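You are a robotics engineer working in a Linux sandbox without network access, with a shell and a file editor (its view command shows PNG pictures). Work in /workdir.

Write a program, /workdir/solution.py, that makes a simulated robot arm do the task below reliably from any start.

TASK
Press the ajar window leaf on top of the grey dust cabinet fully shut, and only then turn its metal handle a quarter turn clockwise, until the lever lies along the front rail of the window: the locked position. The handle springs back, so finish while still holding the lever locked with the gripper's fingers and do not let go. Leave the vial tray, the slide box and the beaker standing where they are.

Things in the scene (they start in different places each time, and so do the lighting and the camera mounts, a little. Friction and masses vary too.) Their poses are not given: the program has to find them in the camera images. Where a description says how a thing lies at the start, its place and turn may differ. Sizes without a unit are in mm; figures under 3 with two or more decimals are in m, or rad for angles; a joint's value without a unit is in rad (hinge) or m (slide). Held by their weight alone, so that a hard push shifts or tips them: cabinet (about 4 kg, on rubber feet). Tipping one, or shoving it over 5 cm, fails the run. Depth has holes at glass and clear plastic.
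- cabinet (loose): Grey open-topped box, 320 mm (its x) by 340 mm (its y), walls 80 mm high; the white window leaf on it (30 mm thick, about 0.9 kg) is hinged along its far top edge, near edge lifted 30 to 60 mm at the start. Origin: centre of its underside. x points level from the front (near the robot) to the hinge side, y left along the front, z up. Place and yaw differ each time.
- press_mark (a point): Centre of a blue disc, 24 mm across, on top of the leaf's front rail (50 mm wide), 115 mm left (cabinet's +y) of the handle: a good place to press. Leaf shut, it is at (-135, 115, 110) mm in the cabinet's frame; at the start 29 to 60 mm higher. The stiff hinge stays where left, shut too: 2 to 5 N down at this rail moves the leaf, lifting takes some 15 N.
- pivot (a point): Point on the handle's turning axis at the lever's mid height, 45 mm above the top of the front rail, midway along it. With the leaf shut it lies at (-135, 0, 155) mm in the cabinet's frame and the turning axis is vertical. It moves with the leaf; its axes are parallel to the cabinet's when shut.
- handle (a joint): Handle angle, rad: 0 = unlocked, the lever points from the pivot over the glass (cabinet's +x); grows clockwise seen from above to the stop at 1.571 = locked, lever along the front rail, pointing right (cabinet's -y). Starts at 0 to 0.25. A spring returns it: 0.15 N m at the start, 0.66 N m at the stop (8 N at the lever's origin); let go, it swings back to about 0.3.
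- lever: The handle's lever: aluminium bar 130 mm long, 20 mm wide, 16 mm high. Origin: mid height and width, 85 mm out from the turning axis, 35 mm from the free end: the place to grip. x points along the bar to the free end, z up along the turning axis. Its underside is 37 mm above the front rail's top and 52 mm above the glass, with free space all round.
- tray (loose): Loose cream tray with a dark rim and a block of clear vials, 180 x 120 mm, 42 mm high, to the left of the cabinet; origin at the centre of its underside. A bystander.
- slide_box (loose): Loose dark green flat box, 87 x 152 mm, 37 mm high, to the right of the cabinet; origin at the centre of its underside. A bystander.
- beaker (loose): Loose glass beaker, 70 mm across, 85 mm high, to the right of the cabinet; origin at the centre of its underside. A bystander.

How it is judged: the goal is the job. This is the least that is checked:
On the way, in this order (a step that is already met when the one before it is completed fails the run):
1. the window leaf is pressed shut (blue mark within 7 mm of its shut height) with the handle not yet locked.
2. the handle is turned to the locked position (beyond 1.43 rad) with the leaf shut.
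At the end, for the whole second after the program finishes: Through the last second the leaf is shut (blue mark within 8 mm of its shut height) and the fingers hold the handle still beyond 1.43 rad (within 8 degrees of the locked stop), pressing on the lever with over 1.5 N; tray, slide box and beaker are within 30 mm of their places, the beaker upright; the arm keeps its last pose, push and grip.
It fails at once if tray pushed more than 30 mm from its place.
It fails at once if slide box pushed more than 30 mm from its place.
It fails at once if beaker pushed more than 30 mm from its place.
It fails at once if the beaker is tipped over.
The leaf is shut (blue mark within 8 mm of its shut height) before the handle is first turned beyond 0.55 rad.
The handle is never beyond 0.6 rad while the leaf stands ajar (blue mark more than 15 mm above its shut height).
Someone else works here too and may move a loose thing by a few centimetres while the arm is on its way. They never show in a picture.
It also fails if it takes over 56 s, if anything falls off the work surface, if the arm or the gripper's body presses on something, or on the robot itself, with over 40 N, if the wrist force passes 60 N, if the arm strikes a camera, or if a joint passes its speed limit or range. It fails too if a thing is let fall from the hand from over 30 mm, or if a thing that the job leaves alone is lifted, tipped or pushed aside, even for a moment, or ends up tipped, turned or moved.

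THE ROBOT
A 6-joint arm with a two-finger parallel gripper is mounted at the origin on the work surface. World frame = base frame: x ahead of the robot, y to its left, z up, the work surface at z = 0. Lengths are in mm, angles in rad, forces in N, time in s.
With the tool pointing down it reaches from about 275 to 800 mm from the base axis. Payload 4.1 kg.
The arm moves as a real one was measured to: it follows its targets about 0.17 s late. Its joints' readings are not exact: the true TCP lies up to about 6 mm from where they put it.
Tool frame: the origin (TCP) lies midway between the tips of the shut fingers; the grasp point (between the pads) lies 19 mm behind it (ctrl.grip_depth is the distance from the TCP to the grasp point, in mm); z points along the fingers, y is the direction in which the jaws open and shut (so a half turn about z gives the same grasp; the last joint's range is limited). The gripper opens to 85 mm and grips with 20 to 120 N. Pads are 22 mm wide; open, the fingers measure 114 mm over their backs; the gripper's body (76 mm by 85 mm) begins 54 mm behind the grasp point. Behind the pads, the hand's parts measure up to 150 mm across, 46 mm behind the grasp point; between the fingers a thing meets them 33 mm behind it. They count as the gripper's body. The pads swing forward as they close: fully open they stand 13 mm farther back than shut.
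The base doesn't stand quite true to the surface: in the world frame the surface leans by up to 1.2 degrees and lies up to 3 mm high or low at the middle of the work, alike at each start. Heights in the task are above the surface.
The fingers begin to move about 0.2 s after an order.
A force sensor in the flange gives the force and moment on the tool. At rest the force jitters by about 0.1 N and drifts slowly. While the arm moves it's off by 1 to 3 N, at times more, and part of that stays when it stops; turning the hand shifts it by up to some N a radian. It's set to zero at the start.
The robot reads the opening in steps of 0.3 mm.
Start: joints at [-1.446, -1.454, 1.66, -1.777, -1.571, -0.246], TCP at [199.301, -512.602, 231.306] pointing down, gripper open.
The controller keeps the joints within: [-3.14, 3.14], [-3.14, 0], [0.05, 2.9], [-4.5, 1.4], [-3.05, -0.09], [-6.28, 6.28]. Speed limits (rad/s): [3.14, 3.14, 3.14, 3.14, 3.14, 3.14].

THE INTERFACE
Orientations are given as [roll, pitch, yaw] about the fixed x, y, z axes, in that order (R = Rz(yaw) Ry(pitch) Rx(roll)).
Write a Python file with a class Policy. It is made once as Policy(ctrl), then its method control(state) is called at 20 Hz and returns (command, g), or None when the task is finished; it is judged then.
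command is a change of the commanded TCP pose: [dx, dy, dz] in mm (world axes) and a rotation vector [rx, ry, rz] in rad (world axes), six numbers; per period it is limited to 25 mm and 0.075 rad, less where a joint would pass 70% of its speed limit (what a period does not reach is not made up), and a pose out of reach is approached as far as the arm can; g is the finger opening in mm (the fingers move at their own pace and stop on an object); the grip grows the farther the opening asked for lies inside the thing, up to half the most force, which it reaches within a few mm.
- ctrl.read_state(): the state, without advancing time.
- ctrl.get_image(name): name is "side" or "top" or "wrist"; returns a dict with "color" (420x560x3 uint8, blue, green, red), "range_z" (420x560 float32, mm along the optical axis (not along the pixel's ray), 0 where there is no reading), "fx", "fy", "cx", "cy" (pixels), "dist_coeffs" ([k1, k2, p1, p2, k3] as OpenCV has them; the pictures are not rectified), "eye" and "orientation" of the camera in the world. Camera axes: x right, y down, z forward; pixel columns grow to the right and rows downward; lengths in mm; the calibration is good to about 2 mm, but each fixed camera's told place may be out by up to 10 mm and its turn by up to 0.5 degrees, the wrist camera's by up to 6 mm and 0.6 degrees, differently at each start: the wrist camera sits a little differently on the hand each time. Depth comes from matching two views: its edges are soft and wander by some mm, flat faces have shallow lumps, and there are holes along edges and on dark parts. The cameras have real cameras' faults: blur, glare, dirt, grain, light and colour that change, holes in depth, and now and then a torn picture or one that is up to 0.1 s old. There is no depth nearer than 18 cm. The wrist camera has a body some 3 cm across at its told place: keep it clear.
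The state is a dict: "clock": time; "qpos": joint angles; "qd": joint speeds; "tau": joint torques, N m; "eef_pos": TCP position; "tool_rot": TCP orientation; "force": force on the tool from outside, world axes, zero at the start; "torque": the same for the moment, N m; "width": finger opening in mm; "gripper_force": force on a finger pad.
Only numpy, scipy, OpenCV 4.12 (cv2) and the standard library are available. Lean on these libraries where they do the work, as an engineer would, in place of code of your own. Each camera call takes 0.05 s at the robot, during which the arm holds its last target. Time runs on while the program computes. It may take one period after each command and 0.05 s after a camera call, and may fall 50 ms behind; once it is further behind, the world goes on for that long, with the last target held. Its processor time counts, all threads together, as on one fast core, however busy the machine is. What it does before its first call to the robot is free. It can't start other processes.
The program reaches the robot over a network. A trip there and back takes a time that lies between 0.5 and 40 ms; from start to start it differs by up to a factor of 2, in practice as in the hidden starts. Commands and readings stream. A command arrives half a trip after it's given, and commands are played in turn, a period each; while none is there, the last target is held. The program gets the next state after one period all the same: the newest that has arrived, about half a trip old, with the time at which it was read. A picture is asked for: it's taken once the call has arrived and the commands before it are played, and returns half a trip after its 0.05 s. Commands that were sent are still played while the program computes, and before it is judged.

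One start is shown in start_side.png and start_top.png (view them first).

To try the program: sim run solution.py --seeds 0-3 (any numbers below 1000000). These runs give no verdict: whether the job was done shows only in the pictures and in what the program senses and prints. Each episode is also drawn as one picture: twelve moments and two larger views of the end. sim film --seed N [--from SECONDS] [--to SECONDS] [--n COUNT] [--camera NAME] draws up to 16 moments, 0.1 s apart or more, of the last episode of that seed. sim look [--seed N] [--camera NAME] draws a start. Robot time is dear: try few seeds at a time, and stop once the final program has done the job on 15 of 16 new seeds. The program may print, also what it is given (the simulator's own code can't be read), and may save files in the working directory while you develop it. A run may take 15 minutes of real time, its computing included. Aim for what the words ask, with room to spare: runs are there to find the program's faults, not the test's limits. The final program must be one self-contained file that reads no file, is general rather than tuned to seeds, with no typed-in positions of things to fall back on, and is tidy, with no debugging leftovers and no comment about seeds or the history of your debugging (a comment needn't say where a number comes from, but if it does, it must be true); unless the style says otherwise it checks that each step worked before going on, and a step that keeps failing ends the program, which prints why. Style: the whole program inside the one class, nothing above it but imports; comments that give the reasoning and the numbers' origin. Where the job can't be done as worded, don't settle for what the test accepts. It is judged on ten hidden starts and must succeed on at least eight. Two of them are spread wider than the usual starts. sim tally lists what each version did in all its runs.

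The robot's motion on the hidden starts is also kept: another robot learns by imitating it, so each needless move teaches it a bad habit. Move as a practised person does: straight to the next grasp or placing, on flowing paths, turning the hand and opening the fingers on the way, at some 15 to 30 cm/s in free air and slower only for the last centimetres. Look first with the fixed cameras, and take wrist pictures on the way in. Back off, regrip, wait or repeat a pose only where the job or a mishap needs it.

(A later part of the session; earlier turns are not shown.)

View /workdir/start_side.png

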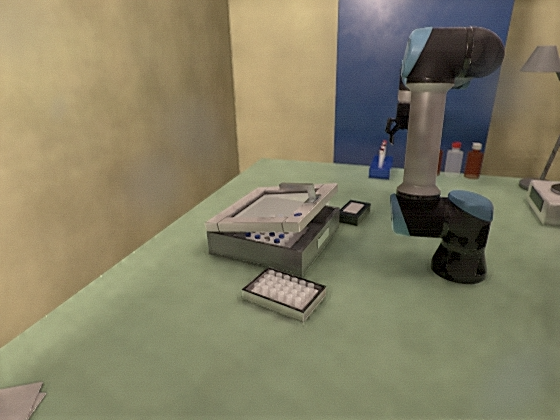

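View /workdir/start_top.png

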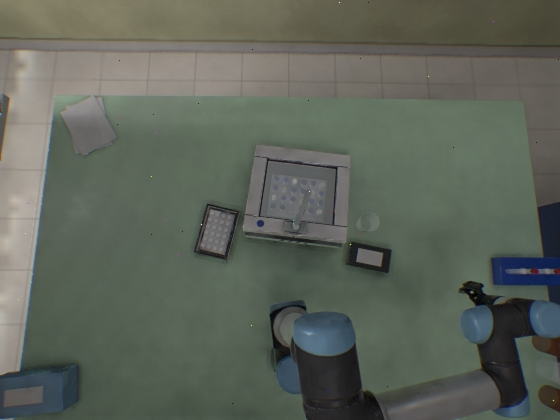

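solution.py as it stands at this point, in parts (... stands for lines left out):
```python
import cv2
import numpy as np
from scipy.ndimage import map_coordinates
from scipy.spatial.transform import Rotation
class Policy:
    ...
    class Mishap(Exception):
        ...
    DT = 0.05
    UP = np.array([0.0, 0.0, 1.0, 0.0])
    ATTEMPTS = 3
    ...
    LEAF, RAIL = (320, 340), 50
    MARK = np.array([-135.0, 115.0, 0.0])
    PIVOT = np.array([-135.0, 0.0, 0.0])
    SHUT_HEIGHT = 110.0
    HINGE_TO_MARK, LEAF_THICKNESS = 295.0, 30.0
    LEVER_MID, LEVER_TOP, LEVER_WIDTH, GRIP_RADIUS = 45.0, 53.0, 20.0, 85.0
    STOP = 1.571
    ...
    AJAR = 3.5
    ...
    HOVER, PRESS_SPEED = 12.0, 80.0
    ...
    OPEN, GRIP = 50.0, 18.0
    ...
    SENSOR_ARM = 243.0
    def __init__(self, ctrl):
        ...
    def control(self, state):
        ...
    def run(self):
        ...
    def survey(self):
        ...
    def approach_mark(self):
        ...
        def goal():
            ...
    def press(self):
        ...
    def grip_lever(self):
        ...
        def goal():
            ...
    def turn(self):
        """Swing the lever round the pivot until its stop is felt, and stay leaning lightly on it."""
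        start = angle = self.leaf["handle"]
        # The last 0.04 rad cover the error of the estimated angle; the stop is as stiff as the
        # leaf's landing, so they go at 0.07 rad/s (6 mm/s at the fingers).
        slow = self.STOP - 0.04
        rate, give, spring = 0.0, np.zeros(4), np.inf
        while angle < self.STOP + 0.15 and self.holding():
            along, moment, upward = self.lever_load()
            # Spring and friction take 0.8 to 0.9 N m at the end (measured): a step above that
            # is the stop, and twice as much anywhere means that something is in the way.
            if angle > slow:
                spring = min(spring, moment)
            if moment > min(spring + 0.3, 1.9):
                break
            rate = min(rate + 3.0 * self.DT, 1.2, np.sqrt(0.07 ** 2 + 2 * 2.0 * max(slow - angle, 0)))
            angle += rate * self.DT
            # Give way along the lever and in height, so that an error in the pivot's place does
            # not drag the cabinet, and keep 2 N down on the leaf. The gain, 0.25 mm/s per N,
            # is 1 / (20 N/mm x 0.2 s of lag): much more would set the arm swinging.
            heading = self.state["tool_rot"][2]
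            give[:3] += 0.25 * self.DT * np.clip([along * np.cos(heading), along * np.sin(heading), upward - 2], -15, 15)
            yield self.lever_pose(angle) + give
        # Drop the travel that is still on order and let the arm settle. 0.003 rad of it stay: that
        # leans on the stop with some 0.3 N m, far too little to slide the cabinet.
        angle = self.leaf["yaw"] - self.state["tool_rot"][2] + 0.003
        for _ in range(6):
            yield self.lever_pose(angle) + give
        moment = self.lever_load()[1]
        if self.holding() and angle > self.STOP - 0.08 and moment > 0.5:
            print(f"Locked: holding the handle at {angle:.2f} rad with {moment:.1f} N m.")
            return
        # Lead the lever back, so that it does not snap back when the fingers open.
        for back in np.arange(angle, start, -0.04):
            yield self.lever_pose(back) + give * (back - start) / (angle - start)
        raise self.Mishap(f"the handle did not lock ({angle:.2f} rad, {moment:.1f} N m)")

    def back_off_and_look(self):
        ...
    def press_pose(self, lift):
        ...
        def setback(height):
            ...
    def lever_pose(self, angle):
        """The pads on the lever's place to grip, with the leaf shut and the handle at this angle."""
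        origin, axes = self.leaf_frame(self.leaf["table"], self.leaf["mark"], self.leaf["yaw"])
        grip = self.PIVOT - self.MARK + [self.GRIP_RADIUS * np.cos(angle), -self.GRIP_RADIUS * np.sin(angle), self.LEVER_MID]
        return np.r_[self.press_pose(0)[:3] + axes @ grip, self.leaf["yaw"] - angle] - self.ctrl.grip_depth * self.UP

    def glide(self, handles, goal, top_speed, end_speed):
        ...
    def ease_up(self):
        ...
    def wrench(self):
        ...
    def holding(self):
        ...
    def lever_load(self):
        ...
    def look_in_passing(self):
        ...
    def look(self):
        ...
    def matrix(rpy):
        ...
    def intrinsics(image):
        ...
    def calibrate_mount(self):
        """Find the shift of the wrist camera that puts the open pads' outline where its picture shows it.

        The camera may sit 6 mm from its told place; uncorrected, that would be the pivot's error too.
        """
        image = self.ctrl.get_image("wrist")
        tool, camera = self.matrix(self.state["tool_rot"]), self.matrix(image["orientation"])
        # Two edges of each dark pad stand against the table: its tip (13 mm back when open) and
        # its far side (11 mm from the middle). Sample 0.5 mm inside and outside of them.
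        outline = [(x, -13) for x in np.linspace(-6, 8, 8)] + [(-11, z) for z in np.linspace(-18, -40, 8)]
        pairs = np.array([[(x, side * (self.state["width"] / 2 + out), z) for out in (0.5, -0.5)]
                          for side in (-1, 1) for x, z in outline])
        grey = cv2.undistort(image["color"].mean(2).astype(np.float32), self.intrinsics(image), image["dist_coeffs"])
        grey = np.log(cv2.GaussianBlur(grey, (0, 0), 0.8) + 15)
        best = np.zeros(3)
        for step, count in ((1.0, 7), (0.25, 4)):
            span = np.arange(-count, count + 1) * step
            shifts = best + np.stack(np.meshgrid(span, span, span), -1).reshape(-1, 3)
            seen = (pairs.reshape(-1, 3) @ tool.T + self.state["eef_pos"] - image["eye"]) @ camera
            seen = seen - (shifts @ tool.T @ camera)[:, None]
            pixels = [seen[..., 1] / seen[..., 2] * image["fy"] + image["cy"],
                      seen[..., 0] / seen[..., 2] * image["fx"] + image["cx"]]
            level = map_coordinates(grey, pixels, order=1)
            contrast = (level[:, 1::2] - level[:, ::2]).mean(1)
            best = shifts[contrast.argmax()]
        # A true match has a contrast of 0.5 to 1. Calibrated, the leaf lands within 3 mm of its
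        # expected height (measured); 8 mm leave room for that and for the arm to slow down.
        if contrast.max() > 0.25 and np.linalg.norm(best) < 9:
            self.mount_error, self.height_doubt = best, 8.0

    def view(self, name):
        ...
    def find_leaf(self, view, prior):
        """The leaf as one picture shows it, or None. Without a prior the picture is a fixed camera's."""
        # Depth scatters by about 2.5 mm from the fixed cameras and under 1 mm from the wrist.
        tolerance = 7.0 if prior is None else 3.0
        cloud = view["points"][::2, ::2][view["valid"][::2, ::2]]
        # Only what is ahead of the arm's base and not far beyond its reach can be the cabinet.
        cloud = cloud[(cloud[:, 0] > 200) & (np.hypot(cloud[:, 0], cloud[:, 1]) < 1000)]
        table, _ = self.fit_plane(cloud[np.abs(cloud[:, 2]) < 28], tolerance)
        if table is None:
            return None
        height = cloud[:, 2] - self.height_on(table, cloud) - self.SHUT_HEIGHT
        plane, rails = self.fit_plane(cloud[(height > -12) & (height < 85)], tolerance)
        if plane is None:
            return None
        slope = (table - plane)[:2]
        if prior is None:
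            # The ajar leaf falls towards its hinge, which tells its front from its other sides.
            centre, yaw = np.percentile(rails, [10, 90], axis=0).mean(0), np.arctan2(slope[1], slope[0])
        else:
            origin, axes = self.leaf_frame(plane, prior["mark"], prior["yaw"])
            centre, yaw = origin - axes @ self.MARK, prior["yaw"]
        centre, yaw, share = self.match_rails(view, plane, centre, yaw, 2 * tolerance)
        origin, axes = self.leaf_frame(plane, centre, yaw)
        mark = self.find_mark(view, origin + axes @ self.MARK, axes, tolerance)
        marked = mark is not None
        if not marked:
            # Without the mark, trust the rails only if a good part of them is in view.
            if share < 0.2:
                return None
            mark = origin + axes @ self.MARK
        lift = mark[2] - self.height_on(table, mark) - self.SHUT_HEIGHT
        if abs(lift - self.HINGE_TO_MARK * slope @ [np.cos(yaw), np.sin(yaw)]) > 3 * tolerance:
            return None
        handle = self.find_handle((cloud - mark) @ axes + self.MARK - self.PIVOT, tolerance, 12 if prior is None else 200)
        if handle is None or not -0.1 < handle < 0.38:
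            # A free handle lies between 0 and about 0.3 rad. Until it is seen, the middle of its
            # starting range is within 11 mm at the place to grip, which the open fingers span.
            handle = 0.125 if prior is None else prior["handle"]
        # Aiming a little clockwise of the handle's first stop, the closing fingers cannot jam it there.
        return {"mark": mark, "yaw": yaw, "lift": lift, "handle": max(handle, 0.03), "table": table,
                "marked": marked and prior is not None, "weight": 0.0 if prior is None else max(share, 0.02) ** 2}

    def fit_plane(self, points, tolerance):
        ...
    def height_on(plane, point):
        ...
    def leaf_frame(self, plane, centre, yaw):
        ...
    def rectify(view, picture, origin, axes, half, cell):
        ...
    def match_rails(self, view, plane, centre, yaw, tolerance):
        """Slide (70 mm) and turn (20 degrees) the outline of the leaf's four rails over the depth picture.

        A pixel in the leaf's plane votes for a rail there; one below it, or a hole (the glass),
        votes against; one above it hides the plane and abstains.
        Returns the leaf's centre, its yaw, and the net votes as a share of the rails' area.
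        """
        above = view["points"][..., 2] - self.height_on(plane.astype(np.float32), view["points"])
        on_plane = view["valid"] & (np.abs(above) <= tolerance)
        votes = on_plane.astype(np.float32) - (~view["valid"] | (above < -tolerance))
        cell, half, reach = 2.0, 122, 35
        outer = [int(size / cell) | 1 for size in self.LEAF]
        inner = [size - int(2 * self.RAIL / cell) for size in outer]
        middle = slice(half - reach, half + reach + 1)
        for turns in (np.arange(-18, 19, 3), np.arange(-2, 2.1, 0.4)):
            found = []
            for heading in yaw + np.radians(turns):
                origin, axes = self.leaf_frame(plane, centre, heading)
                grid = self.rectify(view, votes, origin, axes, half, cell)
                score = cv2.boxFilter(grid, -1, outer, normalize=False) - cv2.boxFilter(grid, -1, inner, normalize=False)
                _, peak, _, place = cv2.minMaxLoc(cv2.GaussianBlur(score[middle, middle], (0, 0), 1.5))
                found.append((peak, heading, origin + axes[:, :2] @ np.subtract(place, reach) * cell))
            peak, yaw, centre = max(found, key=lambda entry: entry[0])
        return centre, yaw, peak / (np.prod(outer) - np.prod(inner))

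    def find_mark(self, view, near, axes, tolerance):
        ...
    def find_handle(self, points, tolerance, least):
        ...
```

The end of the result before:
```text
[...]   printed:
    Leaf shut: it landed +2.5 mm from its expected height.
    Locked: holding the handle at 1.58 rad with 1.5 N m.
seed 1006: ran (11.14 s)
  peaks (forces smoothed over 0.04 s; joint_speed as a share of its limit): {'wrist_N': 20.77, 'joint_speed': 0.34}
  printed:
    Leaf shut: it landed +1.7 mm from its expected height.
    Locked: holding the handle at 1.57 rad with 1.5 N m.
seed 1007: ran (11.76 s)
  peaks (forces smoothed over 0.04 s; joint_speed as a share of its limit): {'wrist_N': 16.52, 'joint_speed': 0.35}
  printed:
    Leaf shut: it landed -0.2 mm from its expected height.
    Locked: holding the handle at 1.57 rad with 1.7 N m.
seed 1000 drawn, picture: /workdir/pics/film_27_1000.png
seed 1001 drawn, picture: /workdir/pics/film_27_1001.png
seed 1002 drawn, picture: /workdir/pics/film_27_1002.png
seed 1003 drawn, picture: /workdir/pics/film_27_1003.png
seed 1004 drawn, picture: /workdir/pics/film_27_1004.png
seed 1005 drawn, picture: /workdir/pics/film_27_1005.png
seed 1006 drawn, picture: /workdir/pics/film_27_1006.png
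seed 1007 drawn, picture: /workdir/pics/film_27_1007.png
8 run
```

```bash
cd /workdir; cat > m.py <<'E'
import cv2,sys,numpy as np
T=[cv2.resize(cv2.imread(f)[675:],None,fx=.8,fy=.8,interpolation=cv2.INTER_AREA) for f in sys.argv[1:]]
cv2.imwrite('a.png',np.vstack([np.hstack(T[i:i+2]) for i in range(0,len(T),2)]))
E
python3 m.py pics/film_27_100*.png
```

View /workdir/a.png

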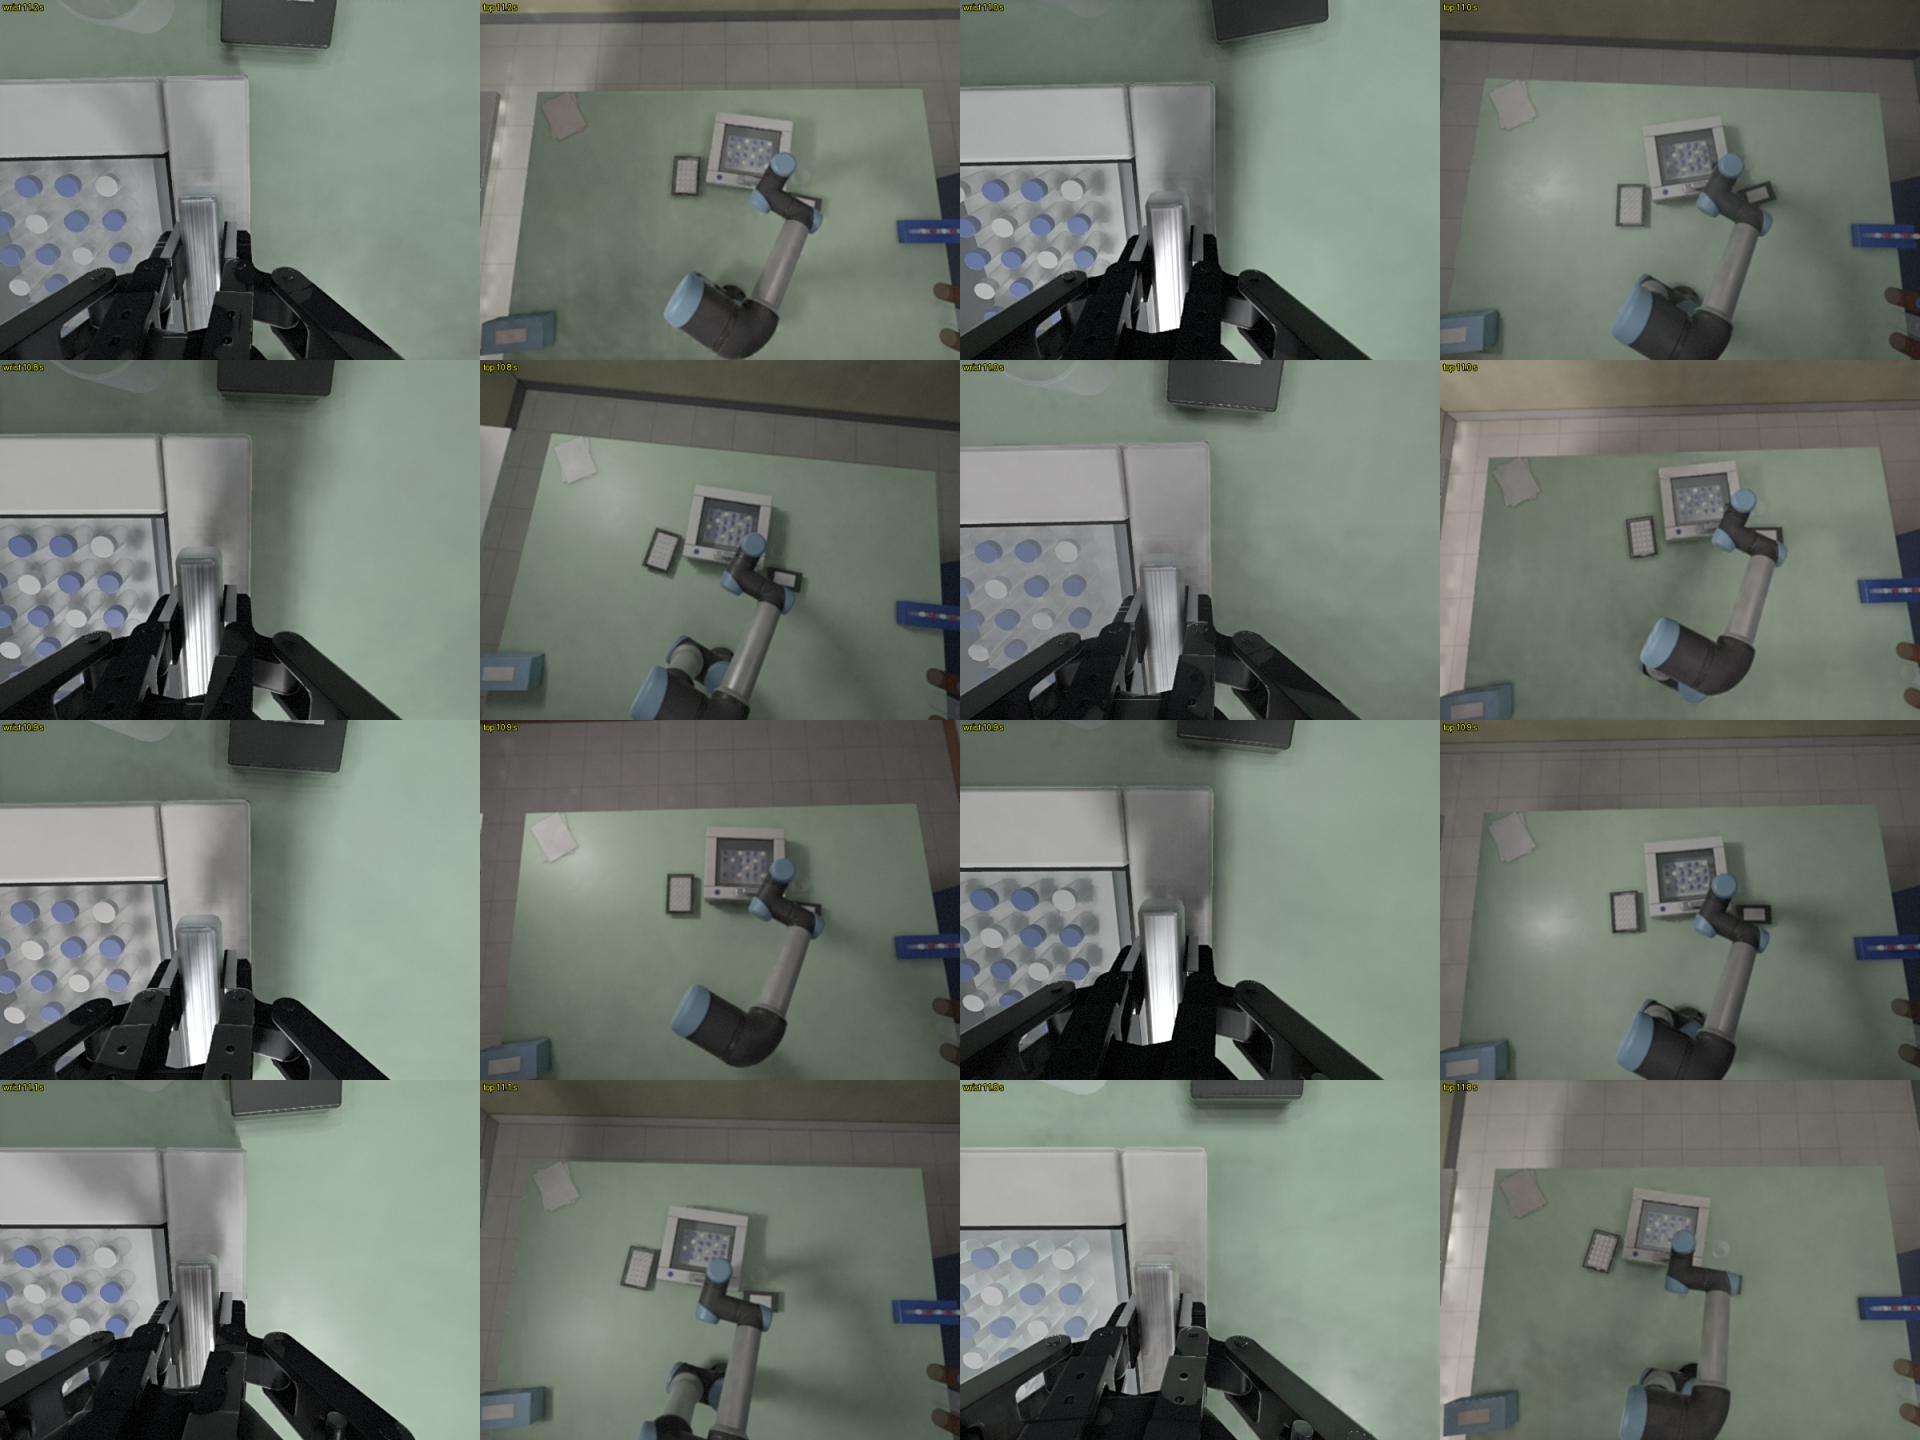

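```bash
cd /workdir; python3 - <<'E'
s=open('solution.py').read()
def rep(a,b):
    global s
    assert s.count(a)==1,a
    s=s.replace(a,b)
rep('''            give[:3] += 0.25 * self.DT * np.clip([along * np.cos(heading), along * np.sin(heading), upward - 2], -15, 15)
''','''            excess = [along * np.cos(heading), along * np.sin(heading), upward - 2]
            give[:3] += 0.25 * self.DT * np.clip(excess, -15, 15)
''')
rep('''0.003 rad of it stay: that
        # leans on the stop with some 0.3 N m, far too little to slide the cabinet.''','''0.002 rad of it stay, so
        # that the lever rests against the stop rather than just short of it.''')
rep('[2] + 0.003','[2] + 0.002')
rep('''        origin, axes = self.leaf_frame(self.leaf["table"], self.leaf["mark"], self.leaf["yaw"])
        grip = self.PIVOT - self.MARK + [self.GRIP_RADIUS * np.cos(angle), -self.GRIP_RADIUS * np.sin(angle), self.LEVER_MID]
        return np.r_[self.press_pose(0)[:3] + axes @ grip, self.leaf["yaw"] - angle] - self.ctrl.grip_depth * self.UP
''','''        _, axes = self.leaf_frame(self.leaf["table"], self.leaf["mark"], self.leaf["yaw"])
        from_pivot = [self.GRIP_RADIUS * np.cos(angle), -self.GRIP_RADIUS * np.sin(angle), self.LEVER_MID]
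        grip = self.press_pose(0)[:3] + axes @ (self.PIVOT - self.MARK + from_pivot)
        return np.r_[grip, self.leaf["yaw"] - angle] - self.ctrl.grip_depth * self.UP
''')
rep('''        handle = self.find_handle((cloud - mark) @ axes + self.MARK - self.PIVOT, tolerance, 12 if prior is None else 200)
''','''        about_pivot = (cloud - mark) @ axes + self.MARK - self.PIVOT
        handle = self.find_handle(about_pivot, tolerance, least=12 if prior is None else 200)
''')
rep('''                score = cv2.boxFilter(grid, -1, outer, normalize=False) - cv2.boxFilter(grid, -1, inner, normalize=False)
''','''                score = cv2.boxFilter(grid, -1, outer, normalize=False)
                score -= cv2.boxFilter(grid, -1, inner, normalize=False)
''')
rep('''Calibrated, the leaf lands within 3 mm of its
        # expected height (measured);''','''Calibrated, the leaf lands within about 3 mm of
        # its expected height (measured);''')
rep('2.5 mm from the fixed cameras','2.5 mm from the top camera')
open('solution.py','w').write(s)
E
awk 'length>120' solution.py; sim run solution.py --seeds 2000-2007 | grep -v drawn
```

```text
seed 2000: ran (11.22 s)
  peaks (forces smoothed over 0.04 s; joint_speed as a share of its limit): {'wrist_N': 16.55, 'joint_speed': 0.33}
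  printed:
    Leaf shut: it landed +1.0 mm from its expected height.
    Locked: holding the handle at 1.58 rad with 1.3 N m.
seed 2001: ran (11.06 s)
  peaks (forces smoothed over 0.04 s; joint_speed as a share of its limit): {'wrist_N': 21.3, 'joint_speed': 0.33}
  printed:
    Leaf shut: it landed -0.3 mm from its expected height.
    Locked: holding the handle at 1.57 rad with 1.3 N m.
seed 2002: ran (11.71 s)
  peaks (forces smoothed over 0.04 s; joint_speed as a share of its limit): {'wrist_N': 14.64, 'joint_speed': 0.36}
  printed:
    Leaf shut: it landed +0.0 mm from its expected height.
    Locked: holding the handle at 1.57 rad with 1.1 N m.
seed 2003: ran (10.91 s)
  peaks (forces smoothed over 0.04 s; joint_speed as a share of its limit): {'wrist_N': 17.03, 'joint_speed': 0.33}
  printed:
    Leaf shut: it landed +2.3 mm from its expected height.
    Locked: holding the handle at 1.58 rad with 1.5 N m.
seed 2004: ran (11.37 s)
  peaks (forces smoothed over 0.04 s; joint_speed as a share of its limit): {'wrist_N': 16.46, 'joint_speed': 0.33}
  printed:
    Leaf shut: it landed -1.8 mm from its expected height.
    Locked: holding the handle at 1.59 rad with 1.5 N m.
seed 2005: ran (10.81 s)
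  peaks (forces smoothed over 0.04 s; joint_speed as a share of its limit): {'wrist_N': 14.59, 'joint_speed': 0.33}
  printed:
    Leaf shut: it landed +1.6 mm from its expected height.
    Locked: holding the handle at 1.58 rad with 1.3 N m.
seed 2006: ran (11.36 s)
  peaks (forces smoothed over 0.04 s; joint_speed as a share of its limit): {'wrist_N': 18.41, 'joint_speed': 0.34}
  printed:
    Leaf shut: it landed +2.0 mm from its expected height.
    Locked: holding the handle at 1.57 rad with 1.1 N m.
seed 2007: ran (11.01 s)
  peaks (forces smoothed over 0.04 s; joint_speed as a share of its limit): {'wrist_N': 14.91, 'joint_speed': 0.34}
  printed:
    Leaf shut: it landed +2.9 mm from its expected height.
    Locked: holding the handle at 1.57 rad with 0.9 N m.
8 run
```

```bash
cd /workdir; sim run solution.py --seeds 2008-2015 | grep -v drawn; python3 m.py pics/film_*_200[0-7].png; cp a.png b.png; python3 m.py pics/film_*_200[89].png pics/film_*_201[0-5].png; sim tally
```

View /workdir/b.png

View /workdir/a.png

```text
seed 2008: ran (10.96 s)
  peaks (forces smoothed over 0.04 s; joint_speed as a share of its limit): {'wrist_N': 16.38, 'joint_speed': 0.34}
  printed:
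    Leaf shut: it landed +2.3 mm from its expected height.
    Locked: holding the handle at 1.58 rad with 1.4 N m.
seed 2009: ran (11.26 s)
  peaks (forces smoothed over 0.04 s; joint_speed as a share of its limit): {'wrist_N': 20.9, 'joint_speed': 0.33}
  printed:
    Leaf shut: it landed -0.4 mm from its expected height.
    Locked: holding the handle at 1.58 rad with 1.5 N m.
seed 2010: ran (11.46 s)
  peaks (forces smoothed over 0.04 s; joint_speed as a share of its limit): {'wrist_N': 16.44, 'joint_speed': 0.34}
  printed:
    Leaf shut: it landed +2.6 mm from its expected height.
    Locked: holding the handle at 1.59 rad with 1.3 N m.
seed 2011: ran (10.77 s)
  peaks (forces smoothed over 0.04 s; joint_speed as a share of its limit): {'wrist_N': 14.86, 'joint_speed': 0.33}
  printed:
    Leaf shut: it landed +1.5 mm from its expected height.
    Locked: holding the handle at 1.57 rad with 1.2 N m.
seed 2012: ran (10.52 s)
  peaks (forces smoothed over 0.04 s; joint_speed as a share of its limit): {'wrist_N': 14.11, 'joint_speed': 0.34}
  printed:
    Leaf shut: it landed +3.2 mm from its expected height.
    Locked: holding the handle at 1.58 rad with 1.2 N m.
seed 2013: ran (10.77 s)
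  peaks (forces smoothed over 0.04 s; joint_speed as a share of its limit): {'wrist_N': 17.47, 'joint_speed': 0.32}
  printed:
    Leaf shut: it landed +0.8 mm from its expected height.
    Locked: holding the handle at 1.59 rad with 1.4 N m.
seed 2014: ran (11.56 s)
  peaks (forces smoothed over 0.04 s; joint_speed as a share of its limit): {'wrist_N': 15.96, 'joint_speed': 0.34}
  printed:
    Leaf shut: it landed -0.0 mm from its expected height.
    Locked: holding the handle at 1.59 rad with 1.4 N m.
seed 2015: ran (11.17 s)
  peaks (forces smoothed over 0.04 s; joint_speed as a share of its limit): {'wrist_N': 14.68, 'joint_speed': 0.33}
  printed:
    Leaf shut: it landed +0.8 mm from its expected height.
    Locked: holding the handle at 1.57 rad with 1.3 N m.
8 run
version 1, probe.py: 6 runs, on seeds 0-5; peak wrist force 0 N, highest fall 0 mm, largest shift of a thing to be left alone 0 mm
version 2, probe2.py: 2 runs, on seeds 0,3; peak wrist force 45 N, highest fall 0 mm, largest shift of a thing to be left alone 0 mm
version 3, dbg.py: 2 runs, on seeds 0,3; peak wrist force 22 N, highest fall 0 mm, largest shift of a thing to be left alone 0 mm
version 4, dbg.py: 6 runs, on seeds 10-15; peak wrist force 17 N, highest fall 0 mm, largest shift of a thing to be left alone 0 mm
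version 5, fa.py: 1 runs, on seeds 20; peak wrist force 17 N, highest fall 0 mm, largest shift of a thing to be left alone 0 mm
version 6, fb.py: 1 runs, on seeds 21; peak wrist force 14 N, highest fall 0 mm, largest shift of a thing to be left alone 0 mm
version 7, fc.py: 1 runs, on seeds 22; peak wrist force 20 N, highest fall 0 mm, largest shift of a thing to be left alone 0 mm
version 8, solution.py: 8 runs, on seeds 1000-1007; peak wrist force 23 N, highest fall 0 mm, largest shift of a thing to be left alone 0 mm
version 9, solution.py as it stands: 16 runs, on seeds 2000-2015; peak wrist force 21 N, highest fall 0 mm, largest shift of a thing to be left alone 0 mm
```

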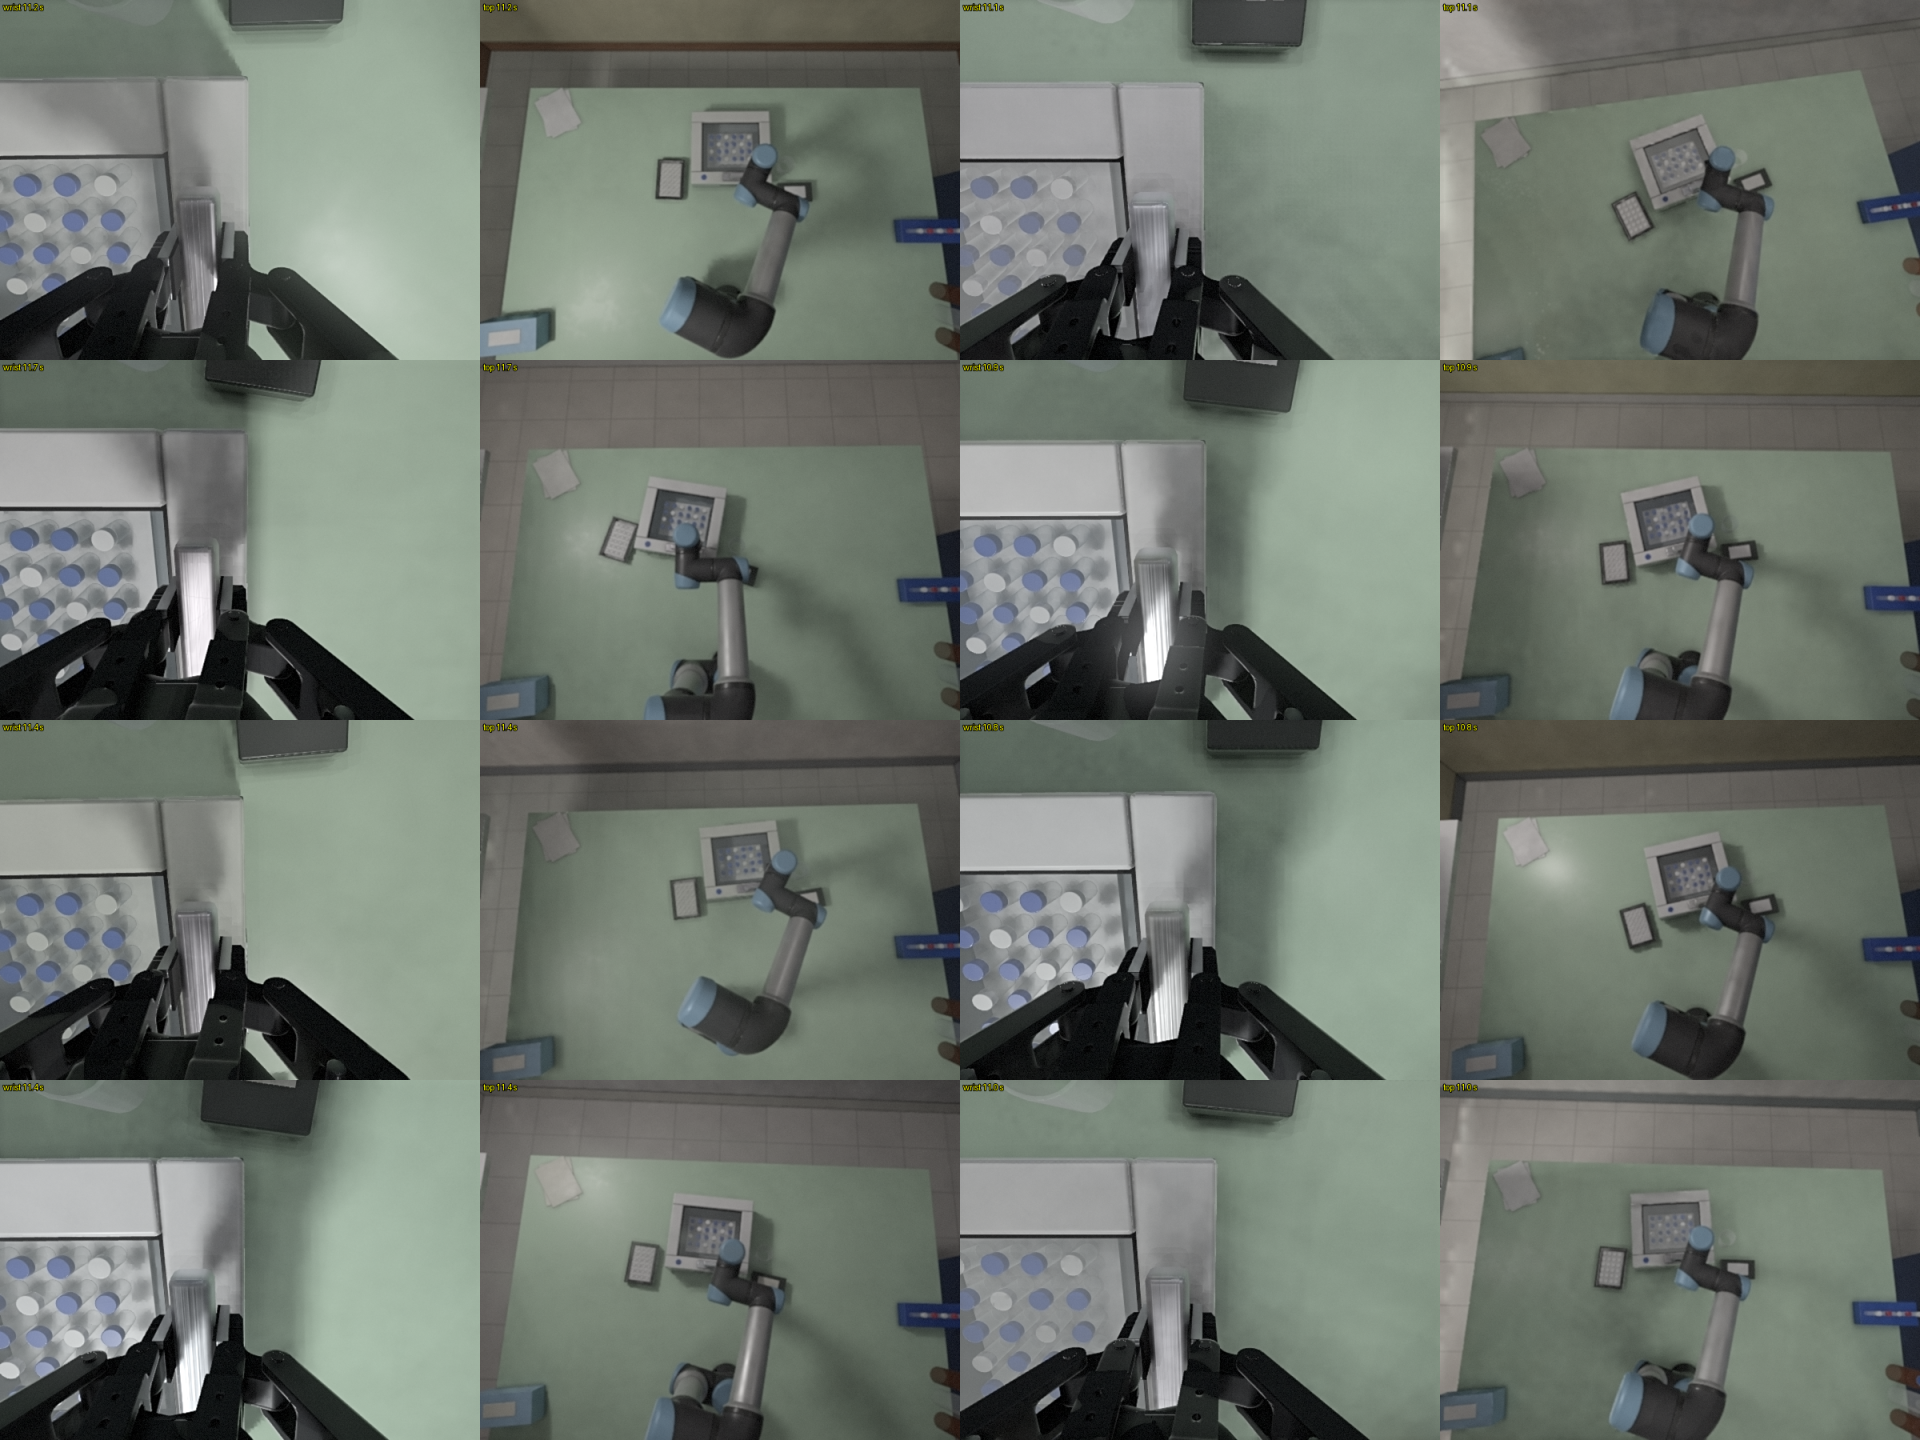

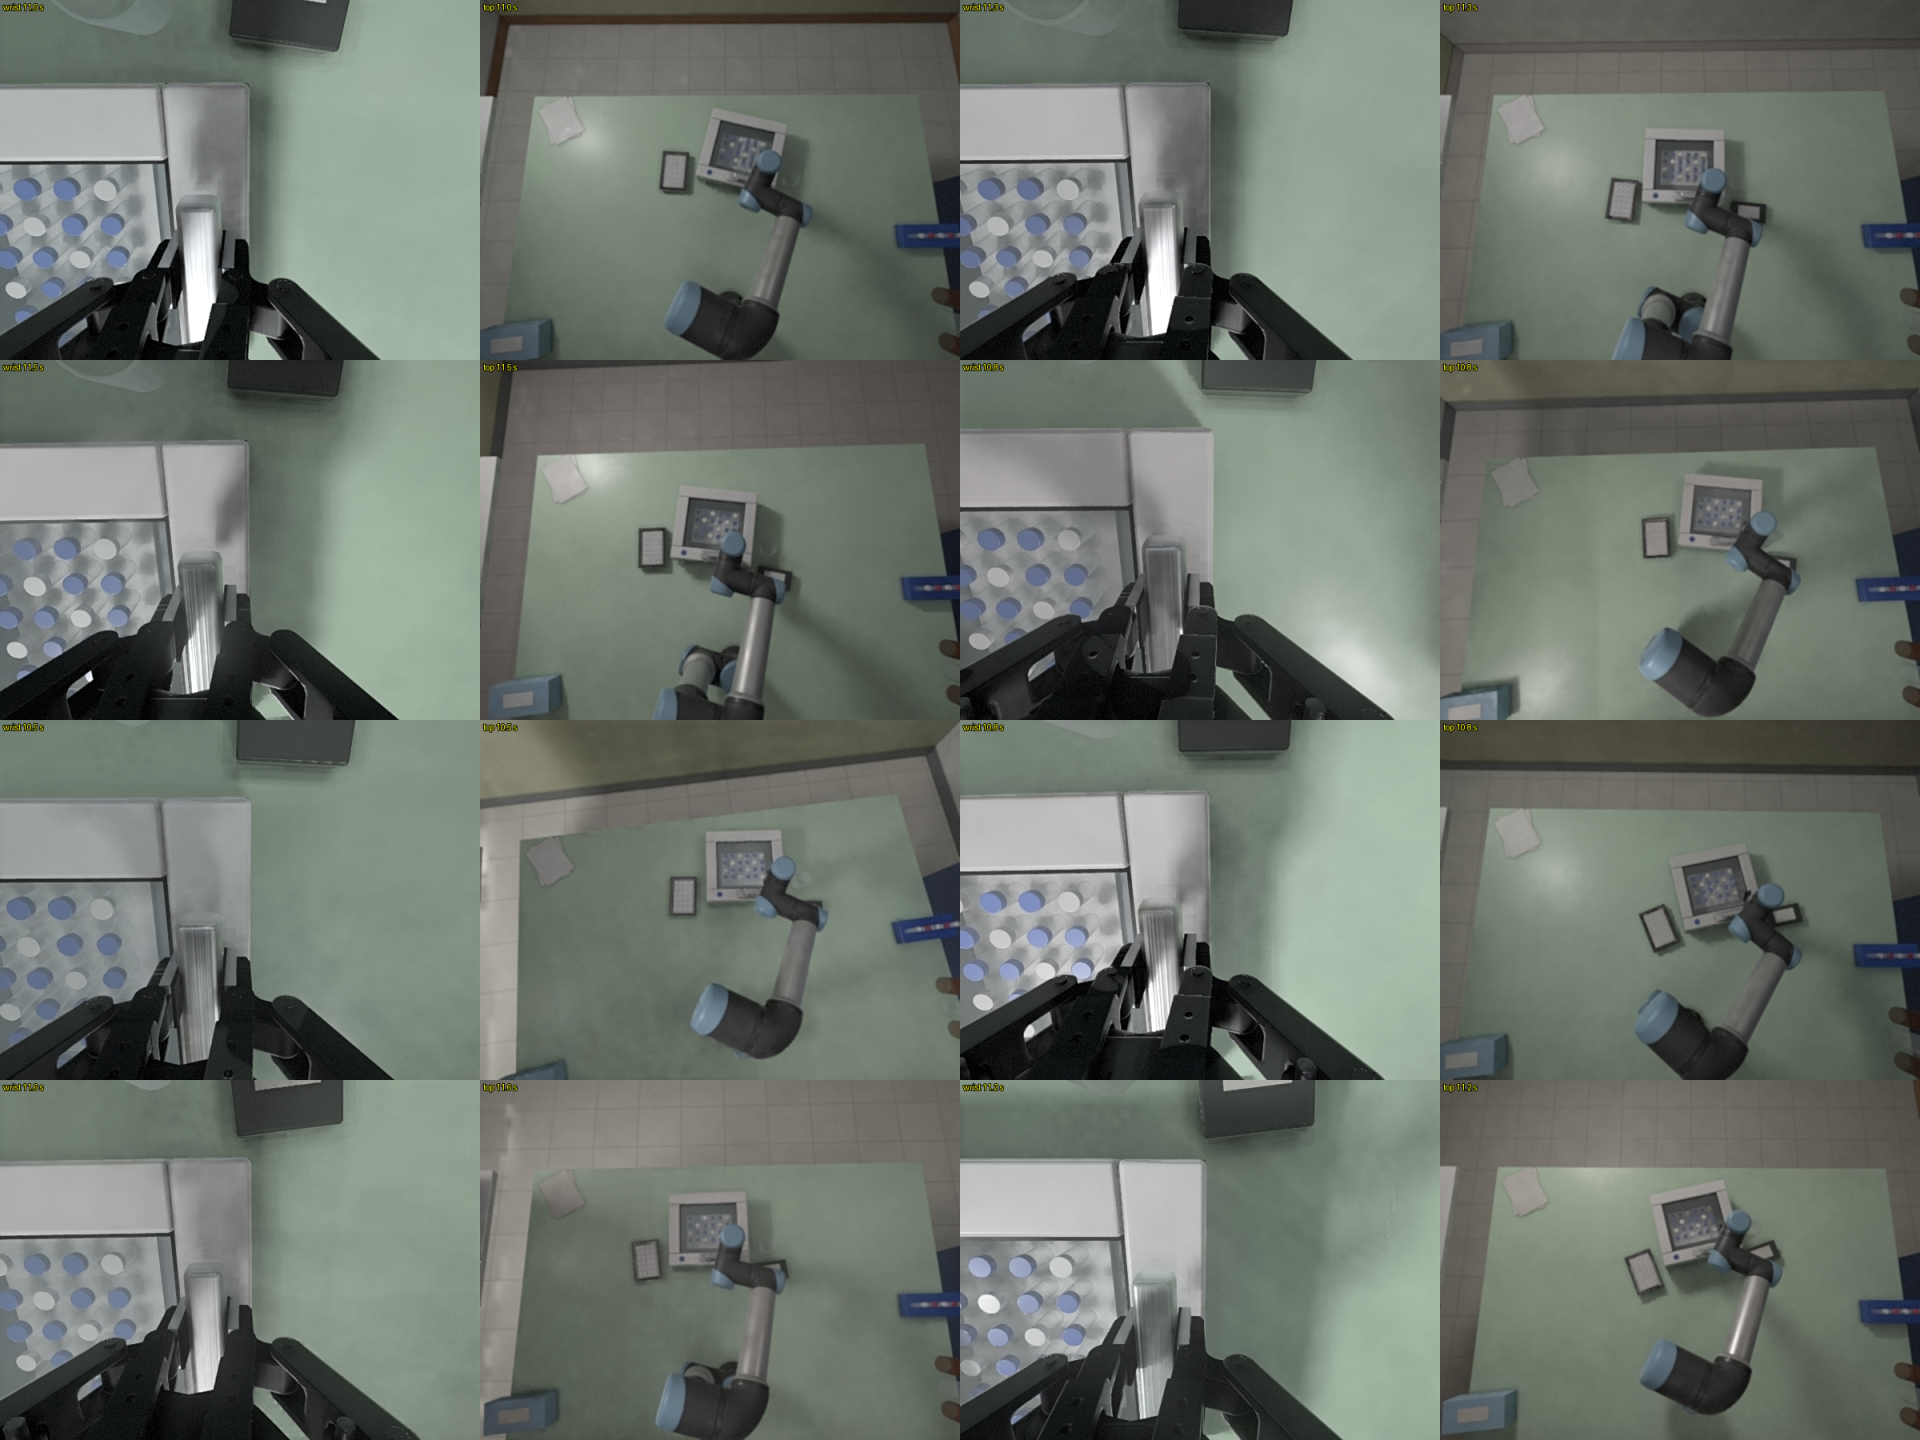

